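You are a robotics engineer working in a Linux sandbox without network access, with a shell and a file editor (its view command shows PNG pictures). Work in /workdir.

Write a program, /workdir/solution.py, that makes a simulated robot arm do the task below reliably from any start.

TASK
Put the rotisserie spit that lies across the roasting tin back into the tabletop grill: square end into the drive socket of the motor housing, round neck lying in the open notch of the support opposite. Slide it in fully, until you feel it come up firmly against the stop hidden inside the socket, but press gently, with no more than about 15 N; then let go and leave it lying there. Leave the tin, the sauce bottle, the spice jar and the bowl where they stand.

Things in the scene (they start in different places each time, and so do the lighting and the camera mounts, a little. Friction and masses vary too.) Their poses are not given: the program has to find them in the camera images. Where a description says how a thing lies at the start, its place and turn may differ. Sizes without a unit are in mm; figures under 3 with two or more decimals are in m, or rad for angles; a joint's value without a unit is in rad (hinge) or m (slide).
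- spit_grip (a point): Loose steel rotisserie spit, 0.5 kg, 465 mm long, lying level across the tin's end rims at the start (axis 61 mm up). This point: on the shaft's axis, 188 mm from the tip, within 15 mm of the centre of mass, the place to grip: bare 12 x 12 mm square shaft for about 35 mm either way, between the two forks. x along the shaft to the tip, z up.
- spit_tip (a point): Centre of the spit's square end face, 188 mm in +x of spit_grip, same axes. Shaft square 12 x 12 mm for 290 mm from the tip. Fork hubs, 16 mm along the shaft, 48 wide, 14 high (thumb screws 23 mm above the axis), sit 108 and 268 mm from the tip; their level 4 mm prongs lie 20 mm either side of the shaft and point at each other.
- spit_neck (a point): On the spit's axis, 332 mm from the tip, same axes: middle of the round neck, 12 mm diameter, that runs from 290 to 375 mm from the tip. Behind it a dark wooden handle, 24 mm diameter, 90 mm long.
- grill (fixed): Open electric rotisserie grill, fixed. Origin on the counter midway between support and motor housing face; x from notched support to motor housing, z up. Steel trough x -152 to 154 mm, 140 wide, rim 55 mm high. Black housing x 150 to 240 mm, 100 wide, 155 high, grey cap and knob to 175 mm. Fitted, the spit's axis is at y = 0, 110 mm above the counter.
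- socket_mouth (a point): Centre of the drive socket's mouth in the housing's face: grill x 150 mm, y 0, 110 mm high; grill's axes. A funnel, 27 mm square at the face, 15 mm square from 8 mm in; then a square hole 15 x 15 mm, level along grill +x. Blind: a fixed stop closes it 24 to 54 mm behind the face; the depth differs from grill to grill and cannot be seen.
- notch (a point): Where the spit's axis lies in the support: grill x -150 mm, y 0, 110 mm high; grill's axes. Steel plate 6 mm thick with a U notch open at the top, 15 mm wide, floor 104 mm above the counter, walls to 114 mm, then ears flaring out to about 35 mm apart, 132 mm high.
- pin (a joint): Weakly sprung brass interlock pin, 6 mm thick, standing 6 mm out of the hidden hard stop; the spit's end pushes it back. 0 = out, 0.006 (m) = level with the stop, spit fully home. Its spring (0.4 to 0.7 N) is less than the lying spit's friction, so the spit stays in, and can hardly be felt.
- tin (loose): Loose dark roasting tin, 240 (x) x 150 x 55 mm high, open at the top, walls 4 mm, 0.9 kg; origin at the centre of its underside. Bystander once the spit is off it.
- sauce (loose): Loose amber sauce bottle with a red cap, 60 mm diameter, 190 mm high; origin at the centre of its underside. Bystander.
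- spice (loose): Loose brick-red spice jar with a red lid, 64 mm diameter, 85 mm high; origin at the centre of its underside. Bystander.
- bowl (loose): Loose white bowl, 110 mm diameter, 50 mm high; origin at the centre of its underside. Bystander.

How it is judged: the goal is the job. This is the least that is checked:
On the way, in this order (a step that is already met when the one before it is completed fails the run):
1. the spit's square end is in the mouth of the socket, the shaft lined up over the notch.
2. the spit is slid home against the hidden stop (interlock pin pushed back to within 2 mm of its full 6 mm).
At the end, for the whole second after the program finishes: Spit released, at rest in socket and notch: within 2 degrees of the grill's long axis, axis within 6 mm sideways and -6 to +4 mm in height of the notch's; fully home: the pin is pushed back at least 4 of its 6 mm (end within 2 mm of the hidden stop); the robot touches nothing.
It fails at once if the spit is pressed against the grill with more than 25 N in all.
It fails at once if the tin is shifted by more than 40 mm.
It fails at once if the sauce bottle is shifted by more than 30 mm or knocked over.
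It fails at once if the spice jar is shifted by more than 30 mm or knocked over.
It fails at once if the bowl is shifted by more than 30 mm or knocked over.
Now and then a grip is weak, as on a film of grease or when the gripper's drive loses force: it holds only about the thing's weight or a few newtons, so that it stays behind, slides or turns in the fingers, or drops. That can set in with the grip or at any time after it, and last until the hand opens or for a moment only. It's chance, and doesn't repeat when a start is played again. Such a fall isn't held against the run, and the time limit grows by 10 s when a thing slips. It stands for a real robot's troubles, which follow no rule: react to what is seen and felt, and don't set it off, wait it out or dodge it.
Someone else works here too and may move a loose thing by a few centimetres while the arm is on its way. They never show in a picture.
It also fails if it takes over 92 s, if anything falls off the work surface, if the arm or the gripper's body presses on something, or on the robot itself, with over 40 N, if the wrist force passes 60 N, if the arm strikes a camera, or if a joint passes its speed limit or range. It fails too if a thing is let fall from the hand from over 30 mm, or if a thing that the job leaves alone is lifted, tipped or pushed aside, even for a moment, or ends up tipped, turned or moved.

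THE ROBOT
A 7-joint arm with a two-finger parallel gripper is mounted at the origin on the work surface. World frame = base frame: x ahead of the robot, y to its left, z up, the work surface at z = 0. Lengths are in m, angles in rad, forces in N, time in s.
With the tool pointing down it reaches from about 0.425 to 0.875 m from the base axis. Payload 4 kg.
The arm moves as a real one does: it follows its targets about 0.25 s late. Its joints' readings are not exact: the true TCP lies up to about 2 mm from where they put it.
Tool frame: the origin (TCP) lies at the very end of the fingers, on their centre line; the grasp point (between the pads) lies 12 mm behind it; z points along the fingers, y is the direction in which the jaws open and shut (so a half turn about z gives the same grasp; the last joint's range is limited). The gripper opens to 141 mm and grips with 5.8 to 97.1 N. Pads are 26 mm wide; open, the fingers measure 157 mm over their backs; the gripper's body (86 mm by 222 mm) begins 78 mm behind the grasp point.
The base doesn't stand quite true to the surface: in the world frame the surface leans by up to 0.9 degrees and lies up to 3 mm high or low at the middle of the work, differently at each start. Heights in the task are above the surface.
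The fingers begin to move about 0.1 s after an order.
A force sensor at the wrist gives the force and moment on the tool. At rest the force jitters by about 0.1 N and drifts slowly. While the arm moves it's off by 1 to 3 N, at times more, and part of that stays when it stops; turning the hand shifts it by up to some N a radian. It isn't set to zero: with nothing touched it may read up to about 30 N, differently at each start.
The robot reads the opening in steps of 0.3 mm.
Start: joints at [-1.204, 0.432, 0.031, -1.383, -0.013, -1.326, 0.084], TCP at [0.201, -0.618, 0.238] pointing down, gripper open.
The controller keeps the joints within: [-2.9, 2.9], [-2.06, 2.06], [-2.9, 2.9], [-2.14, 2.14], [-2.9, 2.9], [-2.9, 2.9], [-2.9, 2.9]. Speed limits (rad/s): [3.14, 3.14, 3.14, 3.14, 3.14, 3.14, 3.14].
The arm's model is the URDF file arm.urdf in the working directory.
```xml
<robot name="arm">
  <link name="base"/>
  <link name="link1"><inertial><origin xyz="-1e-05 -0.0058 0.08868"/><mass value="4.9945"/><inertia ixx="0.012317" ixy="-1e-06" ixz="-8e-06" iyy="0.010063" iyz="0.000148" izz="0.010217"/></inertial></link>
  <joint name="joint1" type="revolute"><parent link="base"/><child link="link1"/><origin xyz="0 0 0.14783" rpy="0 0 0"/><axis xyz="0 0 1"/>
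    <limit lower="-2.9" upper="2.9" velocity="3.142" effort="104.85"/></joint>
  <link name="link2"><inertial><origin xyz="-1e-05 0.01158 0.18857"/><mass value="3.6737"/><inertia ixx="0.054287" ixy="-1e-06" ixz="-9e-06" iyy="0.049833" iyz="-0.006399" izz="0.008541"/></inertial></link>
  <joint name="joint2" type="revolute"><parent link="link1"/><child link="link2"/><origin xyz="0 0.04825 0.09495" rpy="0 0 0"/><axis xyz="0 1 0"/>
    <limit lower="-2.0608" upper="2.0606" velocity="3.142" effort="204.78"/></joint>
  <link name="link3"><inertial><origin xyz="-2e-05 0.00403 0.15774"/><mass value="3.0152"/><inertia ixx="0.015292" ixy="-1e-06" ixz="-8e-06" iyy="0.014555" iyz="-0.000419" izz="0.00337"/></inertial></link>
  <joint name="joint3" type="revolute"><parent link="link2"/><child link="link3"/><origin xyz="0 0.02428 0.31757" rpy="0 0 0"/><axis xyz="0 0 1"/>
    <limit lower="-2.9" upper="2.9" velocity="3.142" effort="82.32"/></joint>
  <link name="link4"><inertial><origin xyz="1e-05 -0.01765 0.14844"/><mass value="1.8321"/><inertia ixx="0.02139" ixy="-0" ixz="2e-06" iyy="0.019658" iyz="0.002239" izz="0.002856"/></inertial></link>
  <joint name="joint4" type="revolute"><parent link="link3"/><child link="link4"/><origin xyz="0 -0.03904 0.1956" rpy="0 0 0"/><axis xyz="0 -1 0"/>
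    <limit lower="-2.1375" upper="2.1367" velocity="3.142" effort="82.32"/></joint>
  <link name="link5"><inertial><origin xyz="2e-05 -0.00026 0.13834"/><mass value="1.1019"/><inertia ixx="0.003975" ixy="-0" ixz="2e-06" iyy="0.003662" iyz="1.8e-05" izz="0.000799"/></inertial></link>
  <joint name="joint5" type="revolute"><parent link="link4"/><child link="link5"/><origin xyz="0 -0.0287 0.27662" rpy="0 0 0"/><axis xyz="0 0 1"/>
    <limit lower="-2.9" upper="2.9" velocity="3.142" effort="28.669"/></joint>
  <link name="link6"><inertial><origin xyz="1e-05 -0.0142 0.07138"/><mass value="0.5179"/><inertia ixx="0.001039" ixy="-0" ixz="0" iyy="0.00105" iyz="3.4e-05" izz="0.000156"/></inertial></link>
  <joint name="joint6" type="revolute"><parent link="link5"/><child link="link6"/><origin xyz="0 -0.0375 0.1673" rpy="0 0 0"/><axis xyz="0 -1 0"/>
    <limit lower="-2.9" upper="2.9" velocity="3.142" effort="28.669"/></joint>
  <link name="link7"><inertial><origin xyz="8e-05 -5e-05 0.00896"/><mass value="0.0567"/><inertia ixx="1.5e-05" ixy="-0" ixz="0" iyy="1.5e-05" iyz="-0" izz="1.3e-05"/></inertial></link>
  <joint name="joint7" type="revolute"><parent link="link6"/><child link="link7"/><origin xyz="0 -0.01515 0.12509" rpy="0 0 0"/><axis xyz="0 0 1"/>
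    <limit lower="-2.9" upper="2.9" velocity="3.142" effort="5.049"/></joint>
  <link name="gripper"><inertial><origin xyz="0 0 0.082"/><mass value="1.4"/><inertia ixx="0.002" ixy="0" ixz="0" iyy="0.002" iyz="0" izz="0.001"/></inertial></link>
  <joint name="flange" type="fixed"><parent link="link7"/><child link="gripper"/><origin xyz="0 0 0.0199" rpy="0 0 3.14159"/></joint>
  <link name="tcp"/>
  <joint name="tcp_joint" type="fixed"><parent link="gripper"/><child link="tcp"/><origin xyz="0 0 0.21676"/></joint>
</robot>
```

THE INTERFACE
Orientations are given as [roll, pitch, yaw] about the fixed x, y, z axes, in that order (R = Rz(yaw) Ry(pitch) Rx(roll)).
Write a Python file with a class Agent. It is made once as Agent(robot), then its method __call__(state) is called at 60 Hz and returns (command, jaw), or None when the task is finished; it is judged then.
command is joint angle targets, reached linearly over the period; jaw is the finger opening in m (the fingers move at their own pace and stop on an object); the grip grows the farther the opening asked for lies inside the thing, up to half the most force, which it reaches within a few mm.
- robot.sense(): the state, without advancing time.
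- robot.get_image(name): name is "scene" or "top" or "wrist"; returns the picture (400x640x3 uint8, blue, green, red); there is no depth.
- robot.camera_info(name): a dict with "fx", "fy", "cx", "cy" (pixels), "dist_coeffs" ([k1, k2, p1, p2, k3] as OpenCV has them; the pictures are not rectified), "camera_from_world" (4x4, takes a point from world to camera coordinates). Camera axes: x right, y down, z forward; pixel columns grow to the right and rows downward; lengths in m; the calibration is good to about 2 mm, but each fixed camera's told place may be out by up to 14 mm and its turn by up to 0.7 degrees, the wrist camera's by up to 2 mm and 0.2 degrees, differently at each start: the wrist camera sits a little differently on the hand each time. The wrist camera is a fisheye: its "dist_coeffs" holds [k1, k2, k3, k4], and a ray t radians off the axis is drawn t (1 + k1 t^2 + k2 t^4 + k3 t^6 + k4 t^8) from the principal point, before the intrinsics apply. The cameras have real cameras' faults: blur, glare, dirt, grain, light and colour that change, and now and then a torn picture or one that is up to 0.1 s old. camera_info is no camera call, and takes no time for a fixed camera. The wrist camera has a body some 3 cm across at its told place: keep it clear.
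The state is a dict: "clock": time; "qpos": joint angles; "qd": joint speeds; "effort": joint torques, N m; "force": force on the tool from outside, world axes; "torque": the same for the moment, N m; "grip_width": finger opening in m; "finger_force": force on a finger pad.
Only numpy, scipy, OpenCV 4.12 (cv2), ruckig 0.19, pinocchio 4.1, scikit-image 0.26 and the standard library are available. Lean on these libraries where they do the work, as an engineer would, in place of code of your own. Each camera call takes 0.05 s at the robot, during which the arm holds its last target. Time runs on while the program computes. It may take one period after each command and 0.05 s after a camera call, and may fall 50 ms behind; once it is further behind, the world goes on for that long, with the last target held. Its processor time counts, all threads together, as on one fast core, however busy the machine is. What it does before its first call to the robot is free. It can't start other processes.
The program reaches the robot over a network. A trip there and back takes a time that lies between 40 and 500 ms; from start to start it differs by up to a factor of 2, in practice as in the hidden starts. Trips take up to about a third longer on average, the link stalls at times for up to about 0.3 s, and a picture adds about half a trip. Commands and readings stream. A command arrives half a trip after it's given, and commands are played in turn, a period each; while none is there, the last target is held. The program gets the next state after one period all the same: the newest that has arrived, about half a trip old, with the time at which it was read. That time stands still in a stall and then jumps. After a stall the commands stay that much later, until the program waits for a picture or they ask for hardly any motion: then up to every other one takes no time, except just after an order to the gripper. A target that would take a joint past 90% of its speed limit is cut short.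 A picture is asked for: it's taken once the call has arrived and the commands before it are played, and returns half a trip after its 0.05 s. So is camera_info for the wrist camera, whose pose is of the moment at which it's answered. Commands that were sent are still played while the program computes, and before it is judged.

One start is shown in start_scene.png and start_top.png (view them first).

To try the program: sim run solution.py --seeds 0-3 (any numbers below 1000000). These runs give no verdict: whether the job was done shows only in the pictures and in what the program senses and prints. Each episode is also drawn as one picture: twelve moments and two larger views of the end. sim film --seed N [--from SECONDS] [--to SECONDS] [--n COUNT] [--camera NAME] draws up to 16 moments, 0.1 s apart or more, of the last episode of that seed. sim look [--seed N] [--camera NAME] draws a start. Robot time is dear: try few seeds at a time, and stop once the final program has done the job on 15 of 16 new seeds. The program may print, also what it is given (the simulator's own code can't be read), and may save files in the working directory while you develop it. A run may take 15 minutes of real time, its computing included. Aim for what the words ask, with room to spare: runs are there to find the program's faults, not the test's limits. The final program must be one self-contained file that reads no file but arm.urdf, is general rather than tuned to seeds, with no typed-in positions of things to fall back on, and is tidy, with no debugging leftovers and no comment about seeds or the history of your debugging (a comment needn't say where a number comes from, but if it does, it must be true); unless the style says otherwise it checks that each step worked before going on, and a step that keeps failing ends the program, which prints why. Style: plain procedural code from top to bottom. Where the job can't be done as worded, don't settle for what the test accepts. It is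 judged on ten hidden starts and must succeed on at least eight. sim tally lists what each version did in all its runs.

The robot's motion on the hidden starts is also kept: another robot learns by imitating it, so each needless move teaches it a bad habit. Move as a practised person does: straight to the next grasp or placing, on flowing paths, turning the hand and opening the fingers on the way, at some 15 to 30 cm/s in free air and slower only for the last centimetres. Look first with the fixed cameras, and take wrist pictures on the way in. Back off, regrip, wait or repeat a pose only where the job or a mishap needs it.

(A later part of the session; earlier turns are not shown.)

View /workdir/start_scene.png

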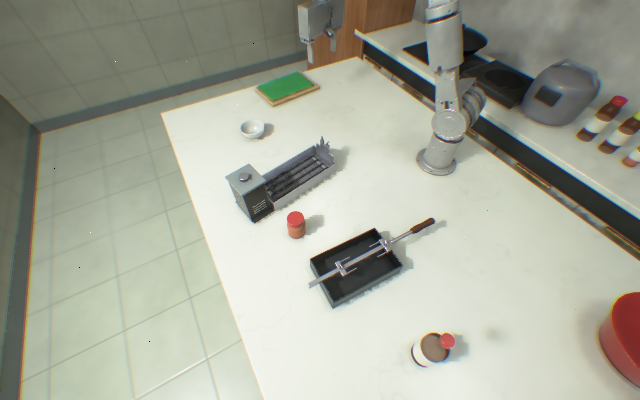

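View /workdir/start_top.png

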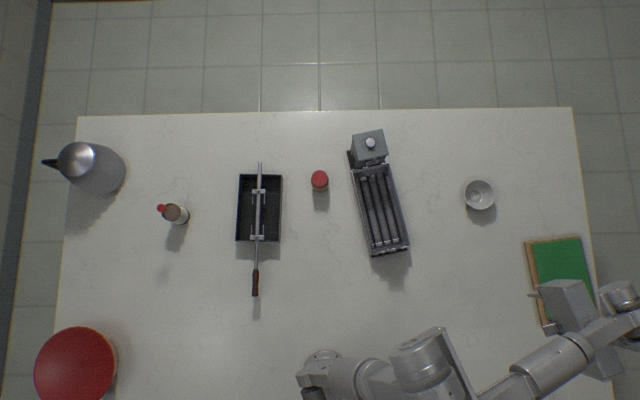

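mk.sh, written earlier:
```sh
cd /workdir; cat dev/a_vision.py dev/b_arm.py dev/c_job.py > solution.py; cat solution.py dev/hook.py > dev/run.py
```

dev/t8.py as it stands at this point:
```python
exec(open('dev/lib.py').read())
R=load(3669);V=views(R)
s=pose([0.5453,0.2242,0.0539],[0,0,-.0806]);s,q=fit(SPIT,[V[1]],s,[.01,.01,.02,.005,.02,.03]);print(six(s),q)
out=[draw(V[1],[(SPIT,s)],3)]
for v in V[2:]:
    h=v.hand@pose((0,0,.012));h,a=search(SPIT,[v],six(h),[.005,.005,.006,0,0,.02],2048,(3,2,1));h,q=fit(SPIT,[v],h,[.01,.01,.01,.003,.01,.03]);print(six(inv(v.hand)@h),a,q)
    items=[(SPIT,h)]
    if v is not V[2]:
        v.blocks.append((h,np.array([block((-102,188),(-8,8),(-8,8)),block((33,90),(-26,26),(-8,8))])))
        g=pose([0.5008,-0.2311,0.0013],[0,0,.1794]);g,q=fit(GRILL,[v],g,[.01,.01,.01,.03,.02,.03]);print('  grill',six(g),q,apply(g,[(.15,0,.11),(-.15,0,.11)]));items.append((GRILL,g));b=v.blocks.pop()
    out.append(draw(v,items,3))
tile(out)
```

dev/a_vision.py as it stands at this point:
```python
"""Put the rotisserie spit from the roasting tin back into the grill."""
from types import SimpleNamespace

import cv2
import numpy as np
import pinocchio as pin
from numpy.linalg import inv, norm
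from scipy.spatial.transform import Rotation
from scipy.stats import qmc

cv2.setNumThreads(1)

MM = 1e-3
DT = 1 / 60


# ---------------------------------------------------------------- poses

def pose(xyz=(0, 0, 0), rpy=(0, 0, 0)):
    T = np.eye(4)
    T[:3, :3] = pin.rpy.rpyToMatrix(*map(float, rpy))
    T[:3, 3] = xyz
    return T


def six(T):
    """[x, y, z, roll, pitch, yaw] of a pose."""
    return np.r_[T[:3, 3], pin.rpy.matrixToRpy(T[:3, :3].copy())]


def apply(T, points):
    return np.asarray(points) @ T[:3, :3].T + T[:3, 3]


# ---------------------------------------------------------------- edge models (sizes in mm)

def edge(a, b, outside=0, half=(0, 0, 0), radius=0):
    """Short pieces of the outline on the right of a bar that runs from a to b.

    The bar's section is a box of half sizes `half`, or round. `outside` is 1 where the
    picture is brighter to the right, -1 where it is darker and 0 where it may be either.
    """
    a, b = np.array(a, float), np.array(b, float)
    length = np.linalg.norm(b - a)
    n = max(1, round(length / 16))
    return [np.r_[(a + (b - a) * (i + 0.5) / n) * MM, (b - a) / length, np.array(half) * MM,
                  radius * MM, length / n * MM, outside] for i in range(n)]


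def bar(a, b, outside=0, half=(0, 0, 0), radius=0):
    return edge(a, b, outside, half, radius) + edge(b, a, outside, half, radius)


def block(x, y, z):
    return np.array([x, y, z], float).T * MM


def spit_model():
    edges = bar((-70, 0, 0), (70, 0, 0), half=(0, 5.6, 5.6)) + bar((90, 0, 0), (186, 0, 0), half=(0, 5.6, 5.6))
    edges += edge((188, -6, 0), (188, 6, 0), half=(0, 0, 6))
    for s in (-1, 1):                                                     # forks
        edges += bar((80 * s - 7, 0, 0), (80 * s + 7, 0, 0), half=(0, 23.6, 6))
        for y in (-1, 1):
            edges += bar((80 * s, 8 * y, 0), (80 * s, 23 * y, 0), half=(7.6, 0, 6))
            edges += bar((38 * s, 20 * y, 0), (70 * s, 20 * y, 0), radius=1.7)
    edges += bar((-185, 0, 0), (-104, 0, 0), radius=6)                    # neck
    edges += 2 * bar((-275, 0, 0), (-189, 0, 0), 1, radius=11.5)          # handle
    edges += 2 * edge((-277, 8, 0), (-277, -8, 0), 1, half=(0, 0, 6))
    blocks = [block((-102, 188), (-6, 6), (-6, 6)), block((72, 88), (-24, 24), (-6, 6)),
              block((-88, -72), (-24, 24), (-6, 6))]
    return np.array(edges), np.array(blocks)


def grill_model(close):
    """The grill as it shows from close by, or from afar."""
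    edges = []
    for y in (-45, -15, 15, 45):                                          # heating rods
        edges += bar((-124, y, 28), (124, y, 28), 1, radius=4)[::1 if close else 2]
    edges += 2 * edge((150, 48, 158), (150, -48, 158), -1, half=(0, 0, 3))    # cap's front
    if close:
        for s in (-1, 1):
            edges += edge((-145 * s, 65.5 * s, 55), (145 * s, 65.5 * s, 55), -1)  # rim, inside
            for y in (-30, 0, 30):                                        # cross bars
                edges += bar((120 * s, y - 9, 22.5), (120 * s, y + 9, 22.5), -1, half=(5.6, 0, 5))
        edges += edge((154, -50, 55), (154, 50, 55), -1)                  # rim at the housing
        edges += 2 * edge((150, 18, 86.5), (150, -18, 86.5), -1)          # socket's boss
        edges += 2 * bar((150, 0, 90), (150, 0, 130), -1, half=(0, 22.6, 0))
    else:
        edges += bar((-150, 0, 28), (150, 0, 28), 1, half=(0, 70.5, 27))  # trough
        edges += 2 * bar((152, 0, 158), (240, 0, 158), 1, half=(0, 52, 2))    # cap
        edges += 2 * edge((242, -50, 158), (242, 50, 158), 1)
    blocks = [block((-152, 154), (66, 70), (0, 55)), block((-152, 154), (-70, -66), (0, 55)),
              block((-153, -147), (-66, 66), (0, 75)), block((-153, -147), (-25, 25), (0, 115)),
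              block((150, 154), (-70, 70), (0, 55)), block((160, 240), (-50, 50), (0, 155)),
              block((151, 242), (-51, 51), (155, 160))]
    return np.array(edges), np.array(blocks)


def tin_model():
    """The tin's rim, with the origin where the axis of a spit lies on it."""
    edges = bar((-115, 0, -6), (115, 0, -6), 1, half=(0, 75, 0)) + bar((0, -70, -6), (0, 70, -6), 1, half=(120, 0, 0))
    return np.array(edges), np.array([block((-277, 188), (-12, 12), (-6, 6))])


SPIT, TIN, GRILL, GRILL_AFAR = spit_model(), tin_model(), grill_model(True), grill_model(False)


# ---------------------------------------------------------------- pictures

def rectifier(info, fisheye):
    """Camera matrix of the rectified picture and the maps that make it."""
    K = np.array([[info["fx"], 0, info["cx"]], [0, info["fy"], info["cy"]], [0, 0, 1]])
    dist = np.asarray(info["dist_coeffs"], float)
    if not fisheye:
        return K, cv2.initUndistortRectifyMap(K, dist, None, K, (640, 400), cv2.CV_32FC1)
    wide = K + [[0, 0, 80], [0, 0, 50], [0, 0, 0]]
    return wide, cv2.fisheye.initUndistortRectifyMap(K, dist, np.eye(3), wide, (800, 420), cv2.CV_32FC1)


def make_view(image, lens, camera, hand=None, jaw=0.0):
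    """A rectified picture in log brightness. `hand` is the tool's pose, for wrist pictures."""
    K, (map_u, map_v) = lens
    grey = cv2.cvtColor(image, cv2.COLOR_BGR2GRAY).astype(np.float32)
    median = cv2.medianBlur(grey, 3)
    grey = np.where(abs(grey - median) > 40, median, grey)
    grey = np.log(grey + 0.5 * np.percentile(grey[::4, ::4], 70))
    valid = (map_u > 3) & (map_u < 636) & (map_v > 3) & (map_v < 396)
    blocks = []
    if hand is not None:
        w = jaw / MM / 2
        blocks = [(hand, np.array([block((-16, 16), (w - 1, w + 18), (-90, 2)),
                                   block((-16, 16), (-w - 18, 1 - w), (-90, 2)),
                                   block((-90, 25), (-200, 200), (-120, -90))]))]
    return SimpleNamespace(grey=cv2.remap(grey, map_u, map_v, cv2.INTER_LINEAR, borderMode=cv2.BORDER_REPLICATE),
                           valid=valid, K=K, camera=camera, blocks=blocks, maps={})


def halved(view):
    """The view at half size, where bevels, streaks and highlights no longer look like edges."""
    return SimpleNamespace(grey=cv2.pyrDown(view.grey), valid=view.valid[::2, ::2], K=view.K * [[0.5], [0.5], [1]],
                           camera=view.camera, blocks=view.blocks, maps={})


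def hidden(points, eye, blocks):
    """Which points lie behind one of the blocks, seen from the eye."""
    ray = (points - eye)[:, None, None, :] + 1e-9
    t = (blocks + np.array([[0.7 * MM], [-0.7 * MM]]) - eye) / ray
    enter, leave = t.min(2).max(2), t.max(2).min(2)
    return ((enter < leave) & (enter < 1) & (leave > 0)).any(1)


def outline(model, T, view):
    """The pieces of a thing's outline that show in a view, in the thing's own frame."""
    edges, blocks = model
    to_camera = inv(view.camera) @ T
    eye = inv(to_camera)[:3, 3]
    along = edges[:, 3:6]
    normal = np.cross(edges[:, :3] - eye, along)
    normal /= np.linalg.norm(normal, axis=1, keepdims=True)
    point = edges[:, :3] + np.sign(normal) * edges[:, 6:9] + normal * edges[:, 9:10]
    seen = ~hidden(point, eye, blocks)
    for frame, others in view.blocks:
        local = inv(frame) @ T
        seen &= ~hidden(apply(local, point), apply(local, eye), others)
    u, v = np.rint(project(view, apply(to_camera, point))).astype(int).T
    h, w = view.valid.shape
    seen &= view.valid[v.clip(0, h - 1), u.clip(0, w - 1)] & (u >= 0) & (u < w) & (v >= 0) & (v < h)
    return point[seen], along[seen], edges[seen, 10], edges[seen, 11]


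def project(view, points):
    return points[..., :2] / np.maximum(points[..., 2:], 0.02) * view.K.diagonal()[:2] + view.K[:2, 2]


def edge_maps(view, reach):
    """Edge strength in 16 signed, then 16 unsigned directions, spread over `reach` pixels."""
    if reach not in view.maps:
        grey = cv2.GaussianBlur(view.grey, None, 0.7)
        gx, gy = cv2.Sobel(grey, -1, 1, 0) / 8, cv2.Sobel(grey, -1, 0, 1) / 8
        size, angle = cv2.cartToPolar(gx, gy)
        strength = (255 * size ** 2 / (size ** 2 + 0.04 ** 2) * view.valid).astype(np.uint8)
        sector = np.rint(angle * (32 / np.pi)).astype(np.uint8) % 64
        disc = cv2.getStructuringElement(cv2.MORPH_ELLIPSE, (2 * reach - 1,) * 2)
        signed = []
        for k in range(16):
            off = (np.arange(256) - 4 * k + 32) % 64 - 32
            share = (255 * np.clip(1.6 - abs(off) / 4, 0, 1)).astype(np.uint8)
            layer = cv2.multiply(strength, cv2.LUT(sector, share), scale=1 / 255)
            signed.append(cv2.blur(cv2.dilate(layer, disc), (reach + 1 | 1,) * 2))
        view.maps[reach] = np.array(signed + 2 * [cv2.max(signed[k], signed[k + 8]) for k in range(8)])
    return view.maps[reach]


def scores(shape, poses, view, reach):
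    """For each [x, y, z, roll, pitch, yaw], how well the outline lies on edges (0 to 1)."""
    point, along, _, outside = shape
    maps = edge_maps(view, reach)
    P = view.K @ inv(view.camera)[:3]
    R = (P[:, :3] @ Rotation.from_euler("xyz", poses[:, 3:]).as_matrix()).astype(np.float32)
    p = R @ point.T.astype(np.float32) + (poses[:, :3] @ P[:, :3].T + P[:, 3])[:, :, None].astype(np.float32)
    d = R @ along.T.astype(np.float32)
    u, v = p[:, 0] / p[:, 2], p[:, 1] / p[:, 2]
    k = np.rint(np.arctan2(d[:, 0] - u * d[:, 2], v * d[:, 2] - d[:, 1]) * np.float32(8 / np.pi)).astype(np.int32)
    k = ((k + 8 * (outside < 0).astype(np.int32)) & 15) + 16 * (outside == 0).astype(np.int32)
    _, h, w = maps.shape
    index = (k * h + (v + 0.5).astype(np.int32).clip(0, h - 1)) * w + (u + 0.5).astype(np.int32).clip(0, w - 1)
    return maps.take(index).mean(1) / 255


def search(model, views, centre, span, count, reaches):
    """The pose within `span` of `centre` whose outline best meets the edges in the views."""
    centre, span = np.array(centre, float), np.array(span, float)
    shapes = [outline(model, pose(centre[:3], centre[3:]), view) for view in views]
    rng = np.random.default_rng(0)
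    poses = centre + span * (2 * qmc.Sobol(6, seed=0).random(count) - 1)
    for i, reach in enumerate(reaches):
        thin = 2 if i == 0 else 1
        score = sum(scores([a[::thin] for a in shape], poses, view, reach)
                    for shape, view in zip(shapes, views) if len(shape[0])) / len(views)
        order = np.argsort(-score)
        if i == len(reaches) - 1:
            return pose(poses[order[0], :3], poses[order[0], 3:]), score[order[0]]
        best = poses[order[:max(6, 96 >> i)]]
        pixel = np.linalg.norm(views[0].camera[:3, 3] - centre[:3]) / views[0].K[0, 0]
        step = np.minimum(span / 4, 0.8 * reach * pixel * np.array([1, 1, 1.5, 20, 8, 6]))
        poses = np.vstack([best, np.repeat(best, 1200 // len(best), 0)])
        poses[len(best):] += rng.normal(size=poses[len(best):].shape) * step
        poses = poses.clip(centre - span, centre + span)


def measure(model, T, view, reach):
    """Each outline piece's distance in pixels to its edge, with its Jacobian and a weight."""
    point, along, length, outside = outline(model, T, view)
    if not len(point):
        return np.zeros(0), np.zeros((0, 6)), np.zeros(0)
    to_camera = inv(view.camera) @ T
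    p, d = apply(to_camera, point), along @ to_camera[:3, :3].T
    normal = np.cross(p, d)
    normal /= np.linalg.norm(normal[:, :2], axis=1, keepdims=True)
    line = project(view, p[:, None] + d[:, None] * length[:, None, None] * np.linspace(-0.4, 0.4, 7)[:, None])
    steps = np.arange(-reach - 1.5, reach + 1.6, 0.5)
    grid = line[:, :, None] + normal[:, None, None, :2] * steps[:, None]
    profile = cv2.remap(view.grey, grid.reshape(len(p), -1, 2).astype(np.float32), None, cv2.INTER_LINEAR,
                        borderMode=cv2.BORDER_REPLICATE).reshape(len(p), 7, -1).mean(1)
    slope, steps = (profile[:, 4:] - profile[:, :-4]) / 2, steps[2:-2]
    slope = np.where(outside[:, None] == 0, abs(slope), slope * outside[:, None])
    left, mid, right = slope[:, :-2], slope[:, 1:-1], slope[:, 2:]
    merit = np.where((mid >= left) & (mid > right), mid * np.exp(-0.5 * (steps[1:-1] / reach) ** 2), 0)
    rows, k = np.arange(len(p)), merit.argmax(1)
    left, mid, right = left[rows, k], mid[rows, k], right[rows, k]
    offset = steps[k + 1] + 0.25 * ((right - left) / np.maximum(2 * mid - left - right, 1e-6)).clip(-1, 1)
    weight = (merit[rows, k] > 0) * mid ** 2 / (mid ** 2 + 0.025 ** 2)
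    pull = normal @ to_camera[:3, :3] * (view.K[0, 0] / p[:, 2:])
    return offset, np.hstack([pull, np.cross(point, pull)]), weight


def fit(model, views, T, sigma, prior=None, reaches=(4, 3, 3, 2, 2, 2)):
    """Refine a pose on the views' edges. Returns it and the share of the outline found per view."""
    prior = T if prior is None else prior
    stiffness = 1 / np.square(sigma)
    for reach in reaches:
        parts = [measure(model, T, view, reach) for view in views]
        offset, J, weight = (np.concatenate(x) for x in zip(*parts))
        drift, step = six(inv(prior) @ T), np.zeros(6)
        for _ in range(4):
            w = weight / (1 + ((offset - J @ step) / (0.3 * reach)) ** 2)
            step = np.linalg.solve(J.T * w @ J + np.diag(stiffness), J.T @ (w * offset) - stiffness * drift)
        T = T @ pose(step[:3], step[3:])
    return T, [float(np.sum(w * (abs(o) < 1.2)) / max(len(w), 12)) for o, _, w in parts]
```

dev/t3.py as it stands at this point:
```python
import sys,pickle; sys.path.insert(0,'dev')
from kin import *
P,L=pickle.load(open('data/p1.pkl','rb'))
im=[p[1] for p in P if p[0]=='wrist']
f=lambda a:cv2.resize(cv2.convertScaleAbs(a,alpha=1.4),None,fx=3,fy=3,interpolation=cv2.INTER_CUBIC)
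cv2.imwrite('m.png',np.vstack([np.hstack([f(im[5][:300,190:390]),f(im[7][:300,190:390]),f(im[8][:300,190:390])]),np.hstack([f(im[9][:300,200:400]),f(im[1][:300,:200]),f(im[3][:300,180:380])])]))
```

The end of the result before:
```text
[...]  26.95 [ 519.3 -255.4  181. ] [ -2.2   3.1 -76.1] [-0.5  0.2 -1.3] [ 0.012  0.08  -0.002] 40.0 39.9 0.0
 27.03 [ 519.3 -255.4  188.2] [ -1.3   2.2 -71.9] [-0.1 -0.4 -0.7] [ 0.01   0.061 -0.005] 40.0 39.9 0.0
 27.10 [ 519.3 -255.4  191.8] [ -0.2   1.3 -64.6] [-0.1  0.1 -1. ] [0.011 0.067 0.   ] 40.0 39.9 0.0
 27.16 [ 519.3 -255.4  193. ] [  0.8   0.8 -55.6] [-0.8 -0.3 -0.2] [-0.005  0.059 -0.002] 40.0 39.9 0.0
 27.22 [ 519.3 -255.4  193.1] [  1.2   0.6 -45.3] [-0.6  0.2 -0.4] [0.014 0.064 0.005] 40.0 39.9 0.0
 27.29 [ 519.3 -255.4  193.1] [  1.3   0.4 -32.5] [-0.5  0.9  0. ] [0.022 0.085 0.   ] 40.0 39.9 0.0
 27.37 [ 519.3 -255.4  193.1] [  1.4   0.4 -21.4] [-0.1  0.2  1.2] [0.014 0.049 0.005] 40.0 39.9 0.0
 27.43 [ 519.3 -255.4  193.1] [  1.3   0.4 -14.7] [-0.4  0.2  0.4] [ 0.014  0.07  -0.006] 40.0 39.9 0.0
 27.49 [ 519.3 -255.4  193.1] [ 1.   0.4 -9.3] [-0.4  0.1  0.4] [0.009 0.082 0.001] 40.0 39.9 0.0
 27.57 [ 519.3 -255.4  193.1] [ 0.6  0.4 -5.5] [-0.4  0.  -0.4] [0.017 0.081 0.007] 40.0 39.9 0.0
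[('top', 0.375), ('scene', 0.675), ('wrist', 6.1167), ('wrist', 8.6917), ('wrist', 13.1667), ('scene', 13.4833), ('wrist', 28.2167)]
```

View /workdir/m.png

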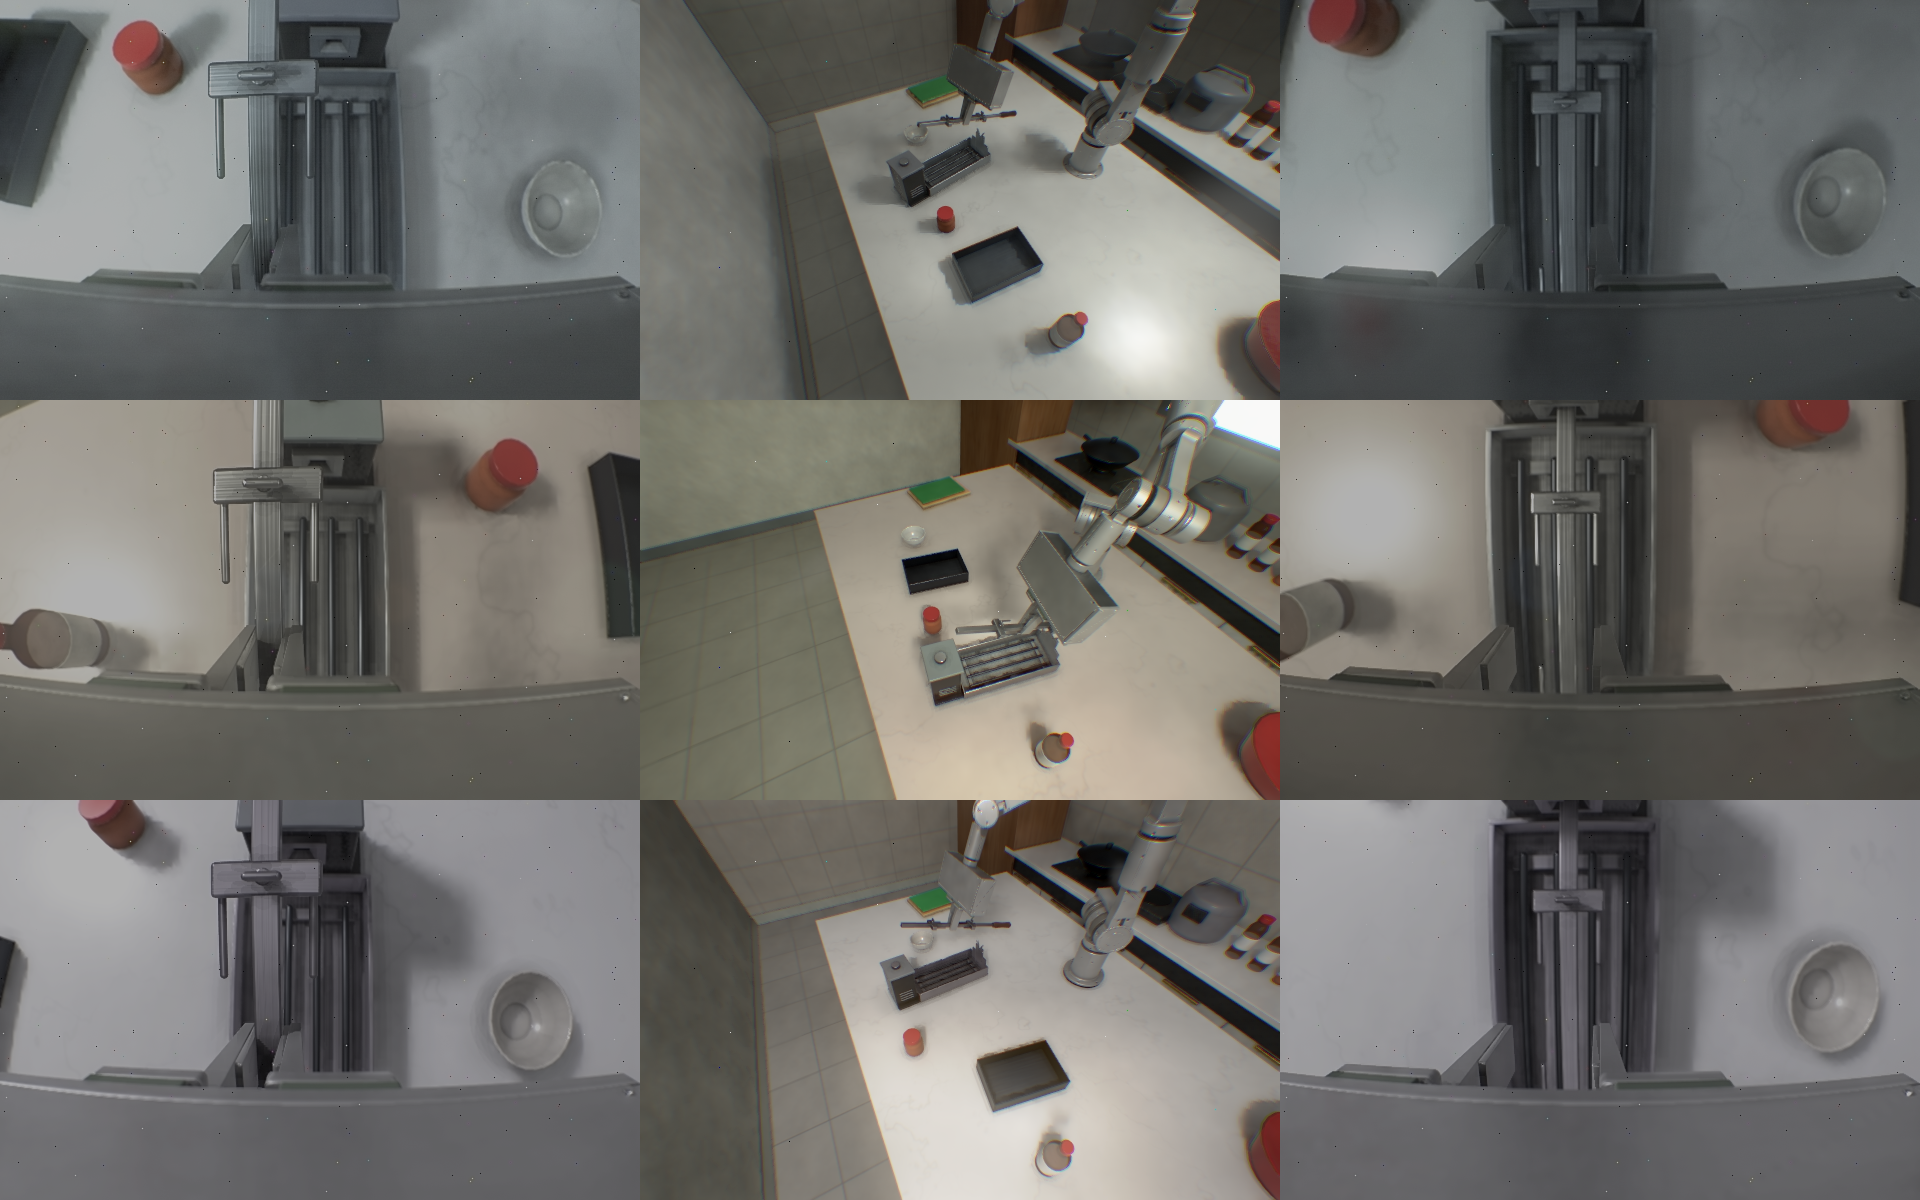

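```bash
cd /workdir; cat > dev/t10.py <<'E'
exec(open('dev/lib.py').read())
out=[]
SH=np.array([block((-102,188),(-8,8),(-8,8)),block((70,90),(-26,26),(-8,8)),block((33,70),(17,23),(-3,3)),block((33,70),(-23,-17),(-3,3))])
for n,g,gt,d,s0 in ((9705,[0.5012,-0.2315,0,0.0025,0.0022,0.1775],[0.4955,-0.2161,0,0,0,.1729],.0488,[.5362,.2377,.061,0,0,-.08]),(9715,[0.5259,0.2229,-0.0003,0.0043,-0.0006,-0.1697],[.5433,.2209,0,0,0,-.1672],.0473,[.555,-.2378,.061,0,0,-.168]),(9697,[0.5181,-0.2371,-0.0034,0.0042,-0.0039,0.0309],[.5226,-.2517,0,0,0,.0338],.0423,[.4847,.2536,.061,0,0,-.1757])):
    R=load(n);V=views(R);v=V[-1];G=pose(g[:3],g[3:]);s=G@pose((.15+d-.188,0,.11))
    s,a=search(SPIT,[halved(v)],six(s),[.01,.005,0,0,0,.01],512,(2,1));s,q=fit(SPIT,[halved(v)],s,[.005,.005,.001,.002,.003,.01],reaches=(3,2,2))
    v.blocks.append((s,SH));G2,q2=fit(GRILL,[v],G,[.005,.003,.002,.003,.003,.005],reaches=(6,4,3,2,2));v.blocks.pop()
    print(d,apply(inv(G)@s,(.188-.15,0,0)),apply(inv(G2)@s,(.188-.15,0,0)),six(inv(G)@G2),q,q2)
    out.append(draw(v,[(SPIT,s),(GRILL,G2)],2))
    # aliasing test of the look
    v=V[4];h=v.hand@pose((0,.002,.012));v.blocks.append((h,SH));rng=np.random.default_rng(1)
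    for nm,vv,re in(('full',v,(4,3,2,2,1)),('half',halved(v),(3,2,2,1))):
      e=[]
      for k in range(8):
        c=np.array(g)+rng.uniform(-1,1,6)*[.025,.025,.004,0,0,.02];c[3:5]=0
        A,a=search(GRILL,[vv],c,[.035,.035,.008,0,0,.04],8192,re);A,q=fit(GRILL,[v],A,[.01,.01,.01,.006,.006,.02]);e.append(np.r_[(apply(inv(G)@A,(.15,0,.11))-(.15,0,.11))*1e3,six(inv(G)@A)[5]*1e3,a,q])
      print(nm,np.abs(e).max(0),np.min(e,0)[-2:])
    sc=V[1];A,a=search(GRILL_AFAR,[sc],gt,[.05,.05,0,0,0,.05],2048,(3,2,1));A,q=fit(GRILL_AFAR,[sc],A,[.02,.02,.001,.003,.003,.03],reaches=(3,2,2));print('scene',six(A),a,q)
    T=fit(GRILL_AFAR,[V[0]],pose(gt[:3],gt[3:]),[.02,.02,.001,.003,.003,.03],reaches=(3,2,2))[0]
    sc.camera=T@inv(A)@sc.camera;t=time.time()
    S,a=search(SPIT,[V[0],sc],np.array(s0)+[.05,.08,0,0,0,.2],[.15,.2,.055,0,.35,.8],65536,(4,3,3,2,2,1,1));print('stereo',six(S),s0,a,time.time()-t)
    out.append(draw(sc,[(GRILL_AFAR,T),(SPIT,S)],3))
tile(out)
E
python dev/t10.py
```

View /workdir/m.png

```text
0.0488 [ 0.0475 -0.0015  0.1099] [ 0.0474 -0.0015  0.1093] [ 0.0001  0.0001  0.0006  0.0003  0.0007 -0.0017] [0.9028206000299305] [0.771391807461337]
full [0.123  0.1022 0.3211 0.598  0.5958 0.8815] [0.5278 0.8813]
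half [0.117  0.0961 0.2921 0.7389 0.5839 0.8815] [0.4741 0.8812]
scene [ 0.5204 -0.2168  0.0002  0.0002 -0.0001  0.1575] 0.2639954532537653 [0.5300810619498747]
stereo [ 0.5311  0.2323  0.0871  0.      0.035  -0.069 ] [0.5362, 0.2377, 0.061, 0, 0, -0.08] 0.5589959060547296 0.7728979587554932
0.0473 [0.0437 0.     0.11  ] [ 0.0432 -0.0001  0.1094] [0.0005 0.0002 0.0006 0.0018 0.0004 0.0015] [0.8920174415084884] [0.6731796377781025]
full [0.0616 3.8358 0.225  4.4638 0.4273 0.7704] [0.3394 0.6058]
half [ 1.0597 33.9157  4.8651  5.6537  0.4364  0.6169] [0.369 0.501]
scene [ 0.526   0.2317 -0.      0.0003 -0.0004 -0.1631] 0.38749835504671665 [0.5829846412929721]
stereo [ 0.5565 -0.24    0.0517  0.      0.0066 -0.1683] [0.555, -0.2378, 0.061, 0, 0, -0.168] 0.5915535444947209 0.8741350173950195
0.0423 [ 0.042  -0.0004  0.1099] [ 0.0406 -0.      0.109 ] [ 0.0014 -0.0003  0.0009  0.0009 -0.      0.0016] [0.8752581526031992] [0.778485755204466]
full [0.0848 0.0695 0.1971 0.4492 0.5329 0.8535] [0.4104 0.8522]
half [5.6026 0.0719 0.2387 0.8856 0.4396 0.8609] [0.3457 0.7978]
scene [ 0.5267 -0.2308 -0.0001  0.0007 -0.      0.0146] 0.4355182072829132 [0.5874868288323083]
stereo [ 0.4823  0.25    0.0807  0.     -0.0055 -0.1757] [0.4847, 0.2536, 0.061, 0, 0, -0.1757] 0.5836026718379659 0.958256721496582
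```

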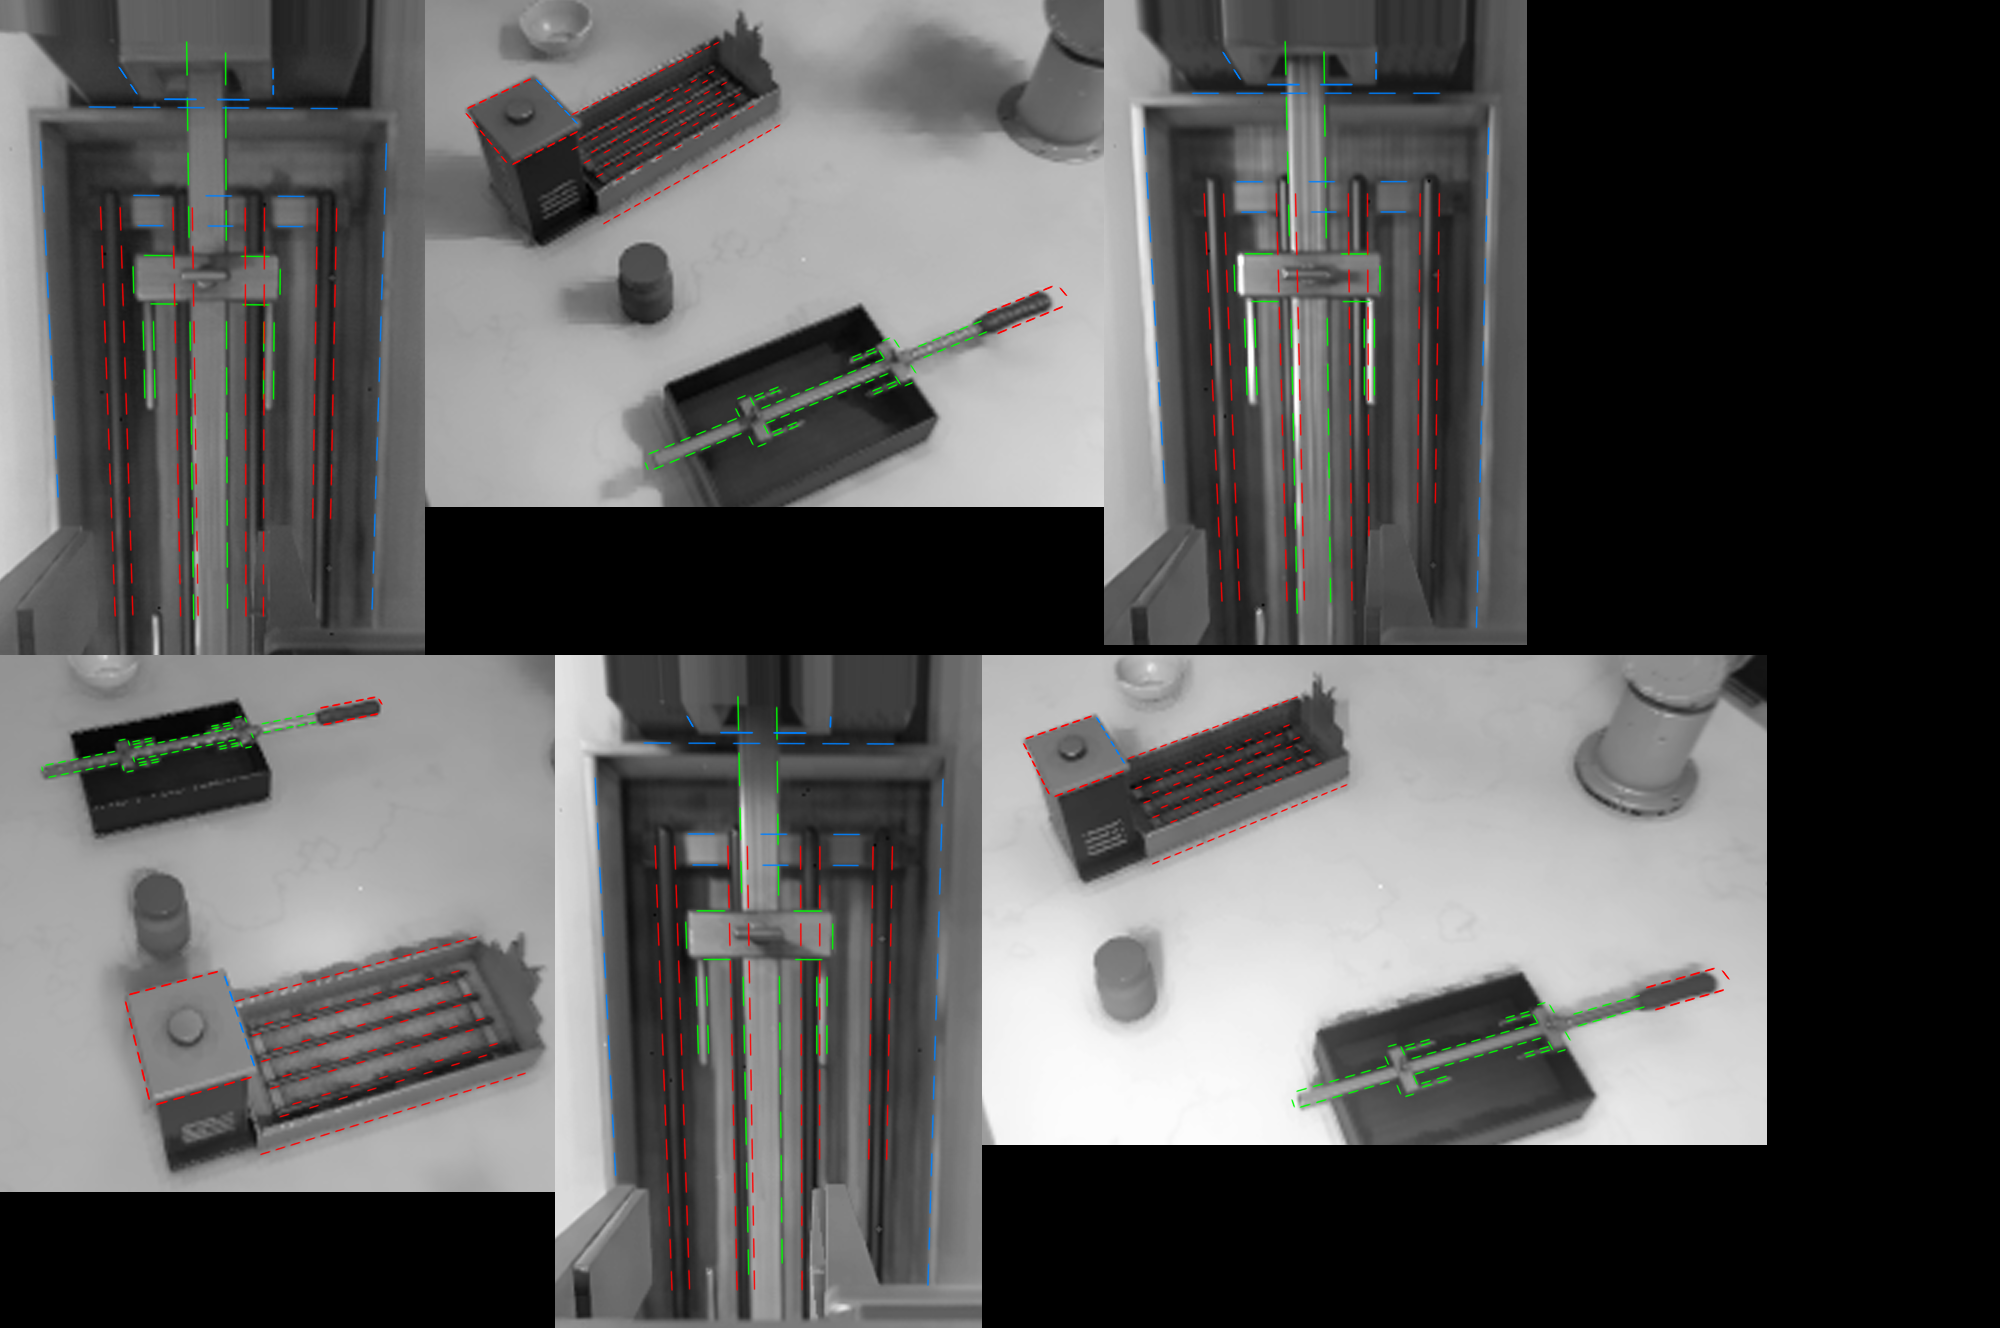

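```bash
cd /workdir; python - <<'E'
s=open('dev/a_vision.py').read()
s=s.replace("edges += bar((-150, 0, 28), (150, 0, 28), 1, half=(0, 70.5, 27))  # trough","edges += bar((-150, 0, 34), (150, 0, 34), 1, half=(0, 70, 21))    # trough")
s=s.replace("half=(0, 75, 0)","half=(0, 74.5, 0)").replace("half=(120, 0, 0)","half=(119.5, 0, 0)")
open('dev/a_vision.py','w').write(s)
E
sh dev/mk.sh; cat > dev/t11.py <<'E'
exec(open('dev/lib.py').read())
out=[]
P,L=pickle.load(open('data/p1.pkl','rb'))
sets=[views(load(n))[:2] for n in (9705,9715,9697)]+[[make_view(im,rectifier(i,False),inv(i['camera_from_world'])) for c,im,i,q in P[:2]]]
for top,sc in sets:
    T,a=search(GRILL_AFAR,[top],[.62,0,0,0,0,0],[.2,.45,0,0,0,.7],16384,(4,3,2,1,1));s0,b=search(SPIT,[top],[.6,0,.061,0,0,0],[.2,.45,0,0,0,.7],16384,(4,3,2,1,1))
    T,q0=fit(GRILL_AFAR,[top],T,[.02,.02,.001,.003,.003,.03],reaches=(2,2,2))
    A,a=search(GRILL_AFAR,[sc],six(T),[.05,.05,0,0,0,.04],2048,(3,2,1));A,q=fit(GRILL_AFAR,[sc],A,[.02,.02,.001,.003,.003,.03],reaches=(2,2,2));print('scene',six(T),six(A),a,q0,q)
    B,b=search(SPIT,[sc],six(s0),[.05,.05,0,0,0,.04],2048,(3,2,1));print('  raw offsets grill',(six(A)-six(T))[[0,1,5]],'spit',(six(B)-six(s0))[[0,1,5]])
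    out.append(draw(sc,[(GRILL_AFAR,A)],4));out.append(draw(top,[(GRILL_AFAR,T)],4))
    sc.camera=pose(T[:3,3]-A[:3,3])@sc.camera;t=time.time()
    S,a=search(SPIT,[top,sc],six(s0)+[.05,.08,0,0,0,.2],[.15,.2,.055,0,.35,.8],65536,(4,3,3,2,2,1,1));print('  stereo',six(S),six(s0),a,time.time()-t)
tile(out)
E
python dev/t11.py
```

View /workdir/m.png

```text
scene [ 0.495  -0.2169  0.0001  0.0006 -0.0003  0.1783] [ 0.5207 -0.2186  0.0001  0.0012 -0.0005  0.1642] 0.2791418016481955 [0.6930249591805977] [0.5134530370848932]
  raw offsets grill [ 0.0257 -0.0017 -0.0141] spit [ 0.0205 -0.015   0.0011]
  stereo [ 0.5358  0.2333  0.0799  0.      0.0176 -0.0785] [ 0.5362  0.2377  0.061   0.      0.     -0.0802] 0.5681749622926093 0.7758381366729736
scene [ 0.5441  0.222   0.0001 -0.0004 -0.0004 -0.1598] [ 0.5263  0.2335  0.0003 -0.0004 -0.0006 -0.156 ] 0.39389393341229106 [0.730779363521431] [0.5277461650809783]
  raw offsets grill [-0.0177  0.0115  0.0038] spit [-0.0153  0.0188  0.0055]
  stereo [ 0.556  -0.2399  0.0522  0.     -0.0059 -0.1706] [ 0.555  -0.2378  0.061   0.      0.     -0.1684] 0.5958845076492135 0.6809091567993164
scene [ 0.5224 -0.25    0.0001  0.0002 -0.0001  0.0307] [ 0.5268 -0.2297  0.0002  0.0004 -0.0001  0.0139] 0.44736694677871147 [0.7190565038139386] [0.7150512358514334]
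  raw offsets grill [ 0.0044  0.0203 -0.0168] spit [ 0.0045  0.0098 -0.0183]
  stereo [ 0.487   0.2498  0.0759  0.     -0.0131 -0.1829] [ 0.4847  0.2536  0.061   0.      0.     -0.1757] 0.5723766429648782 0.7772936820983887
scene [ 0.5919  0.1961  0.0001  0.0001 -0.0003 -0.1986] [ 0.5764  0.1956  0.0002  0.0007 -0.0005 -0.2237] 0.3967581699346405 [0.5606132944354211] [0.5747652628580249]
  raw offsets grill [-0.0156 -0.0004 -0.0252] spit [-0.0131 -0.006  -0.0008]
  stereo [ 0.5586 -0.2524  0.0634  0.      0.0158  0.1181] [ 0.5585 -0.2514  0.061   0.     -0.      0.1219] 0.5945270415858652 0.705960750579834
```

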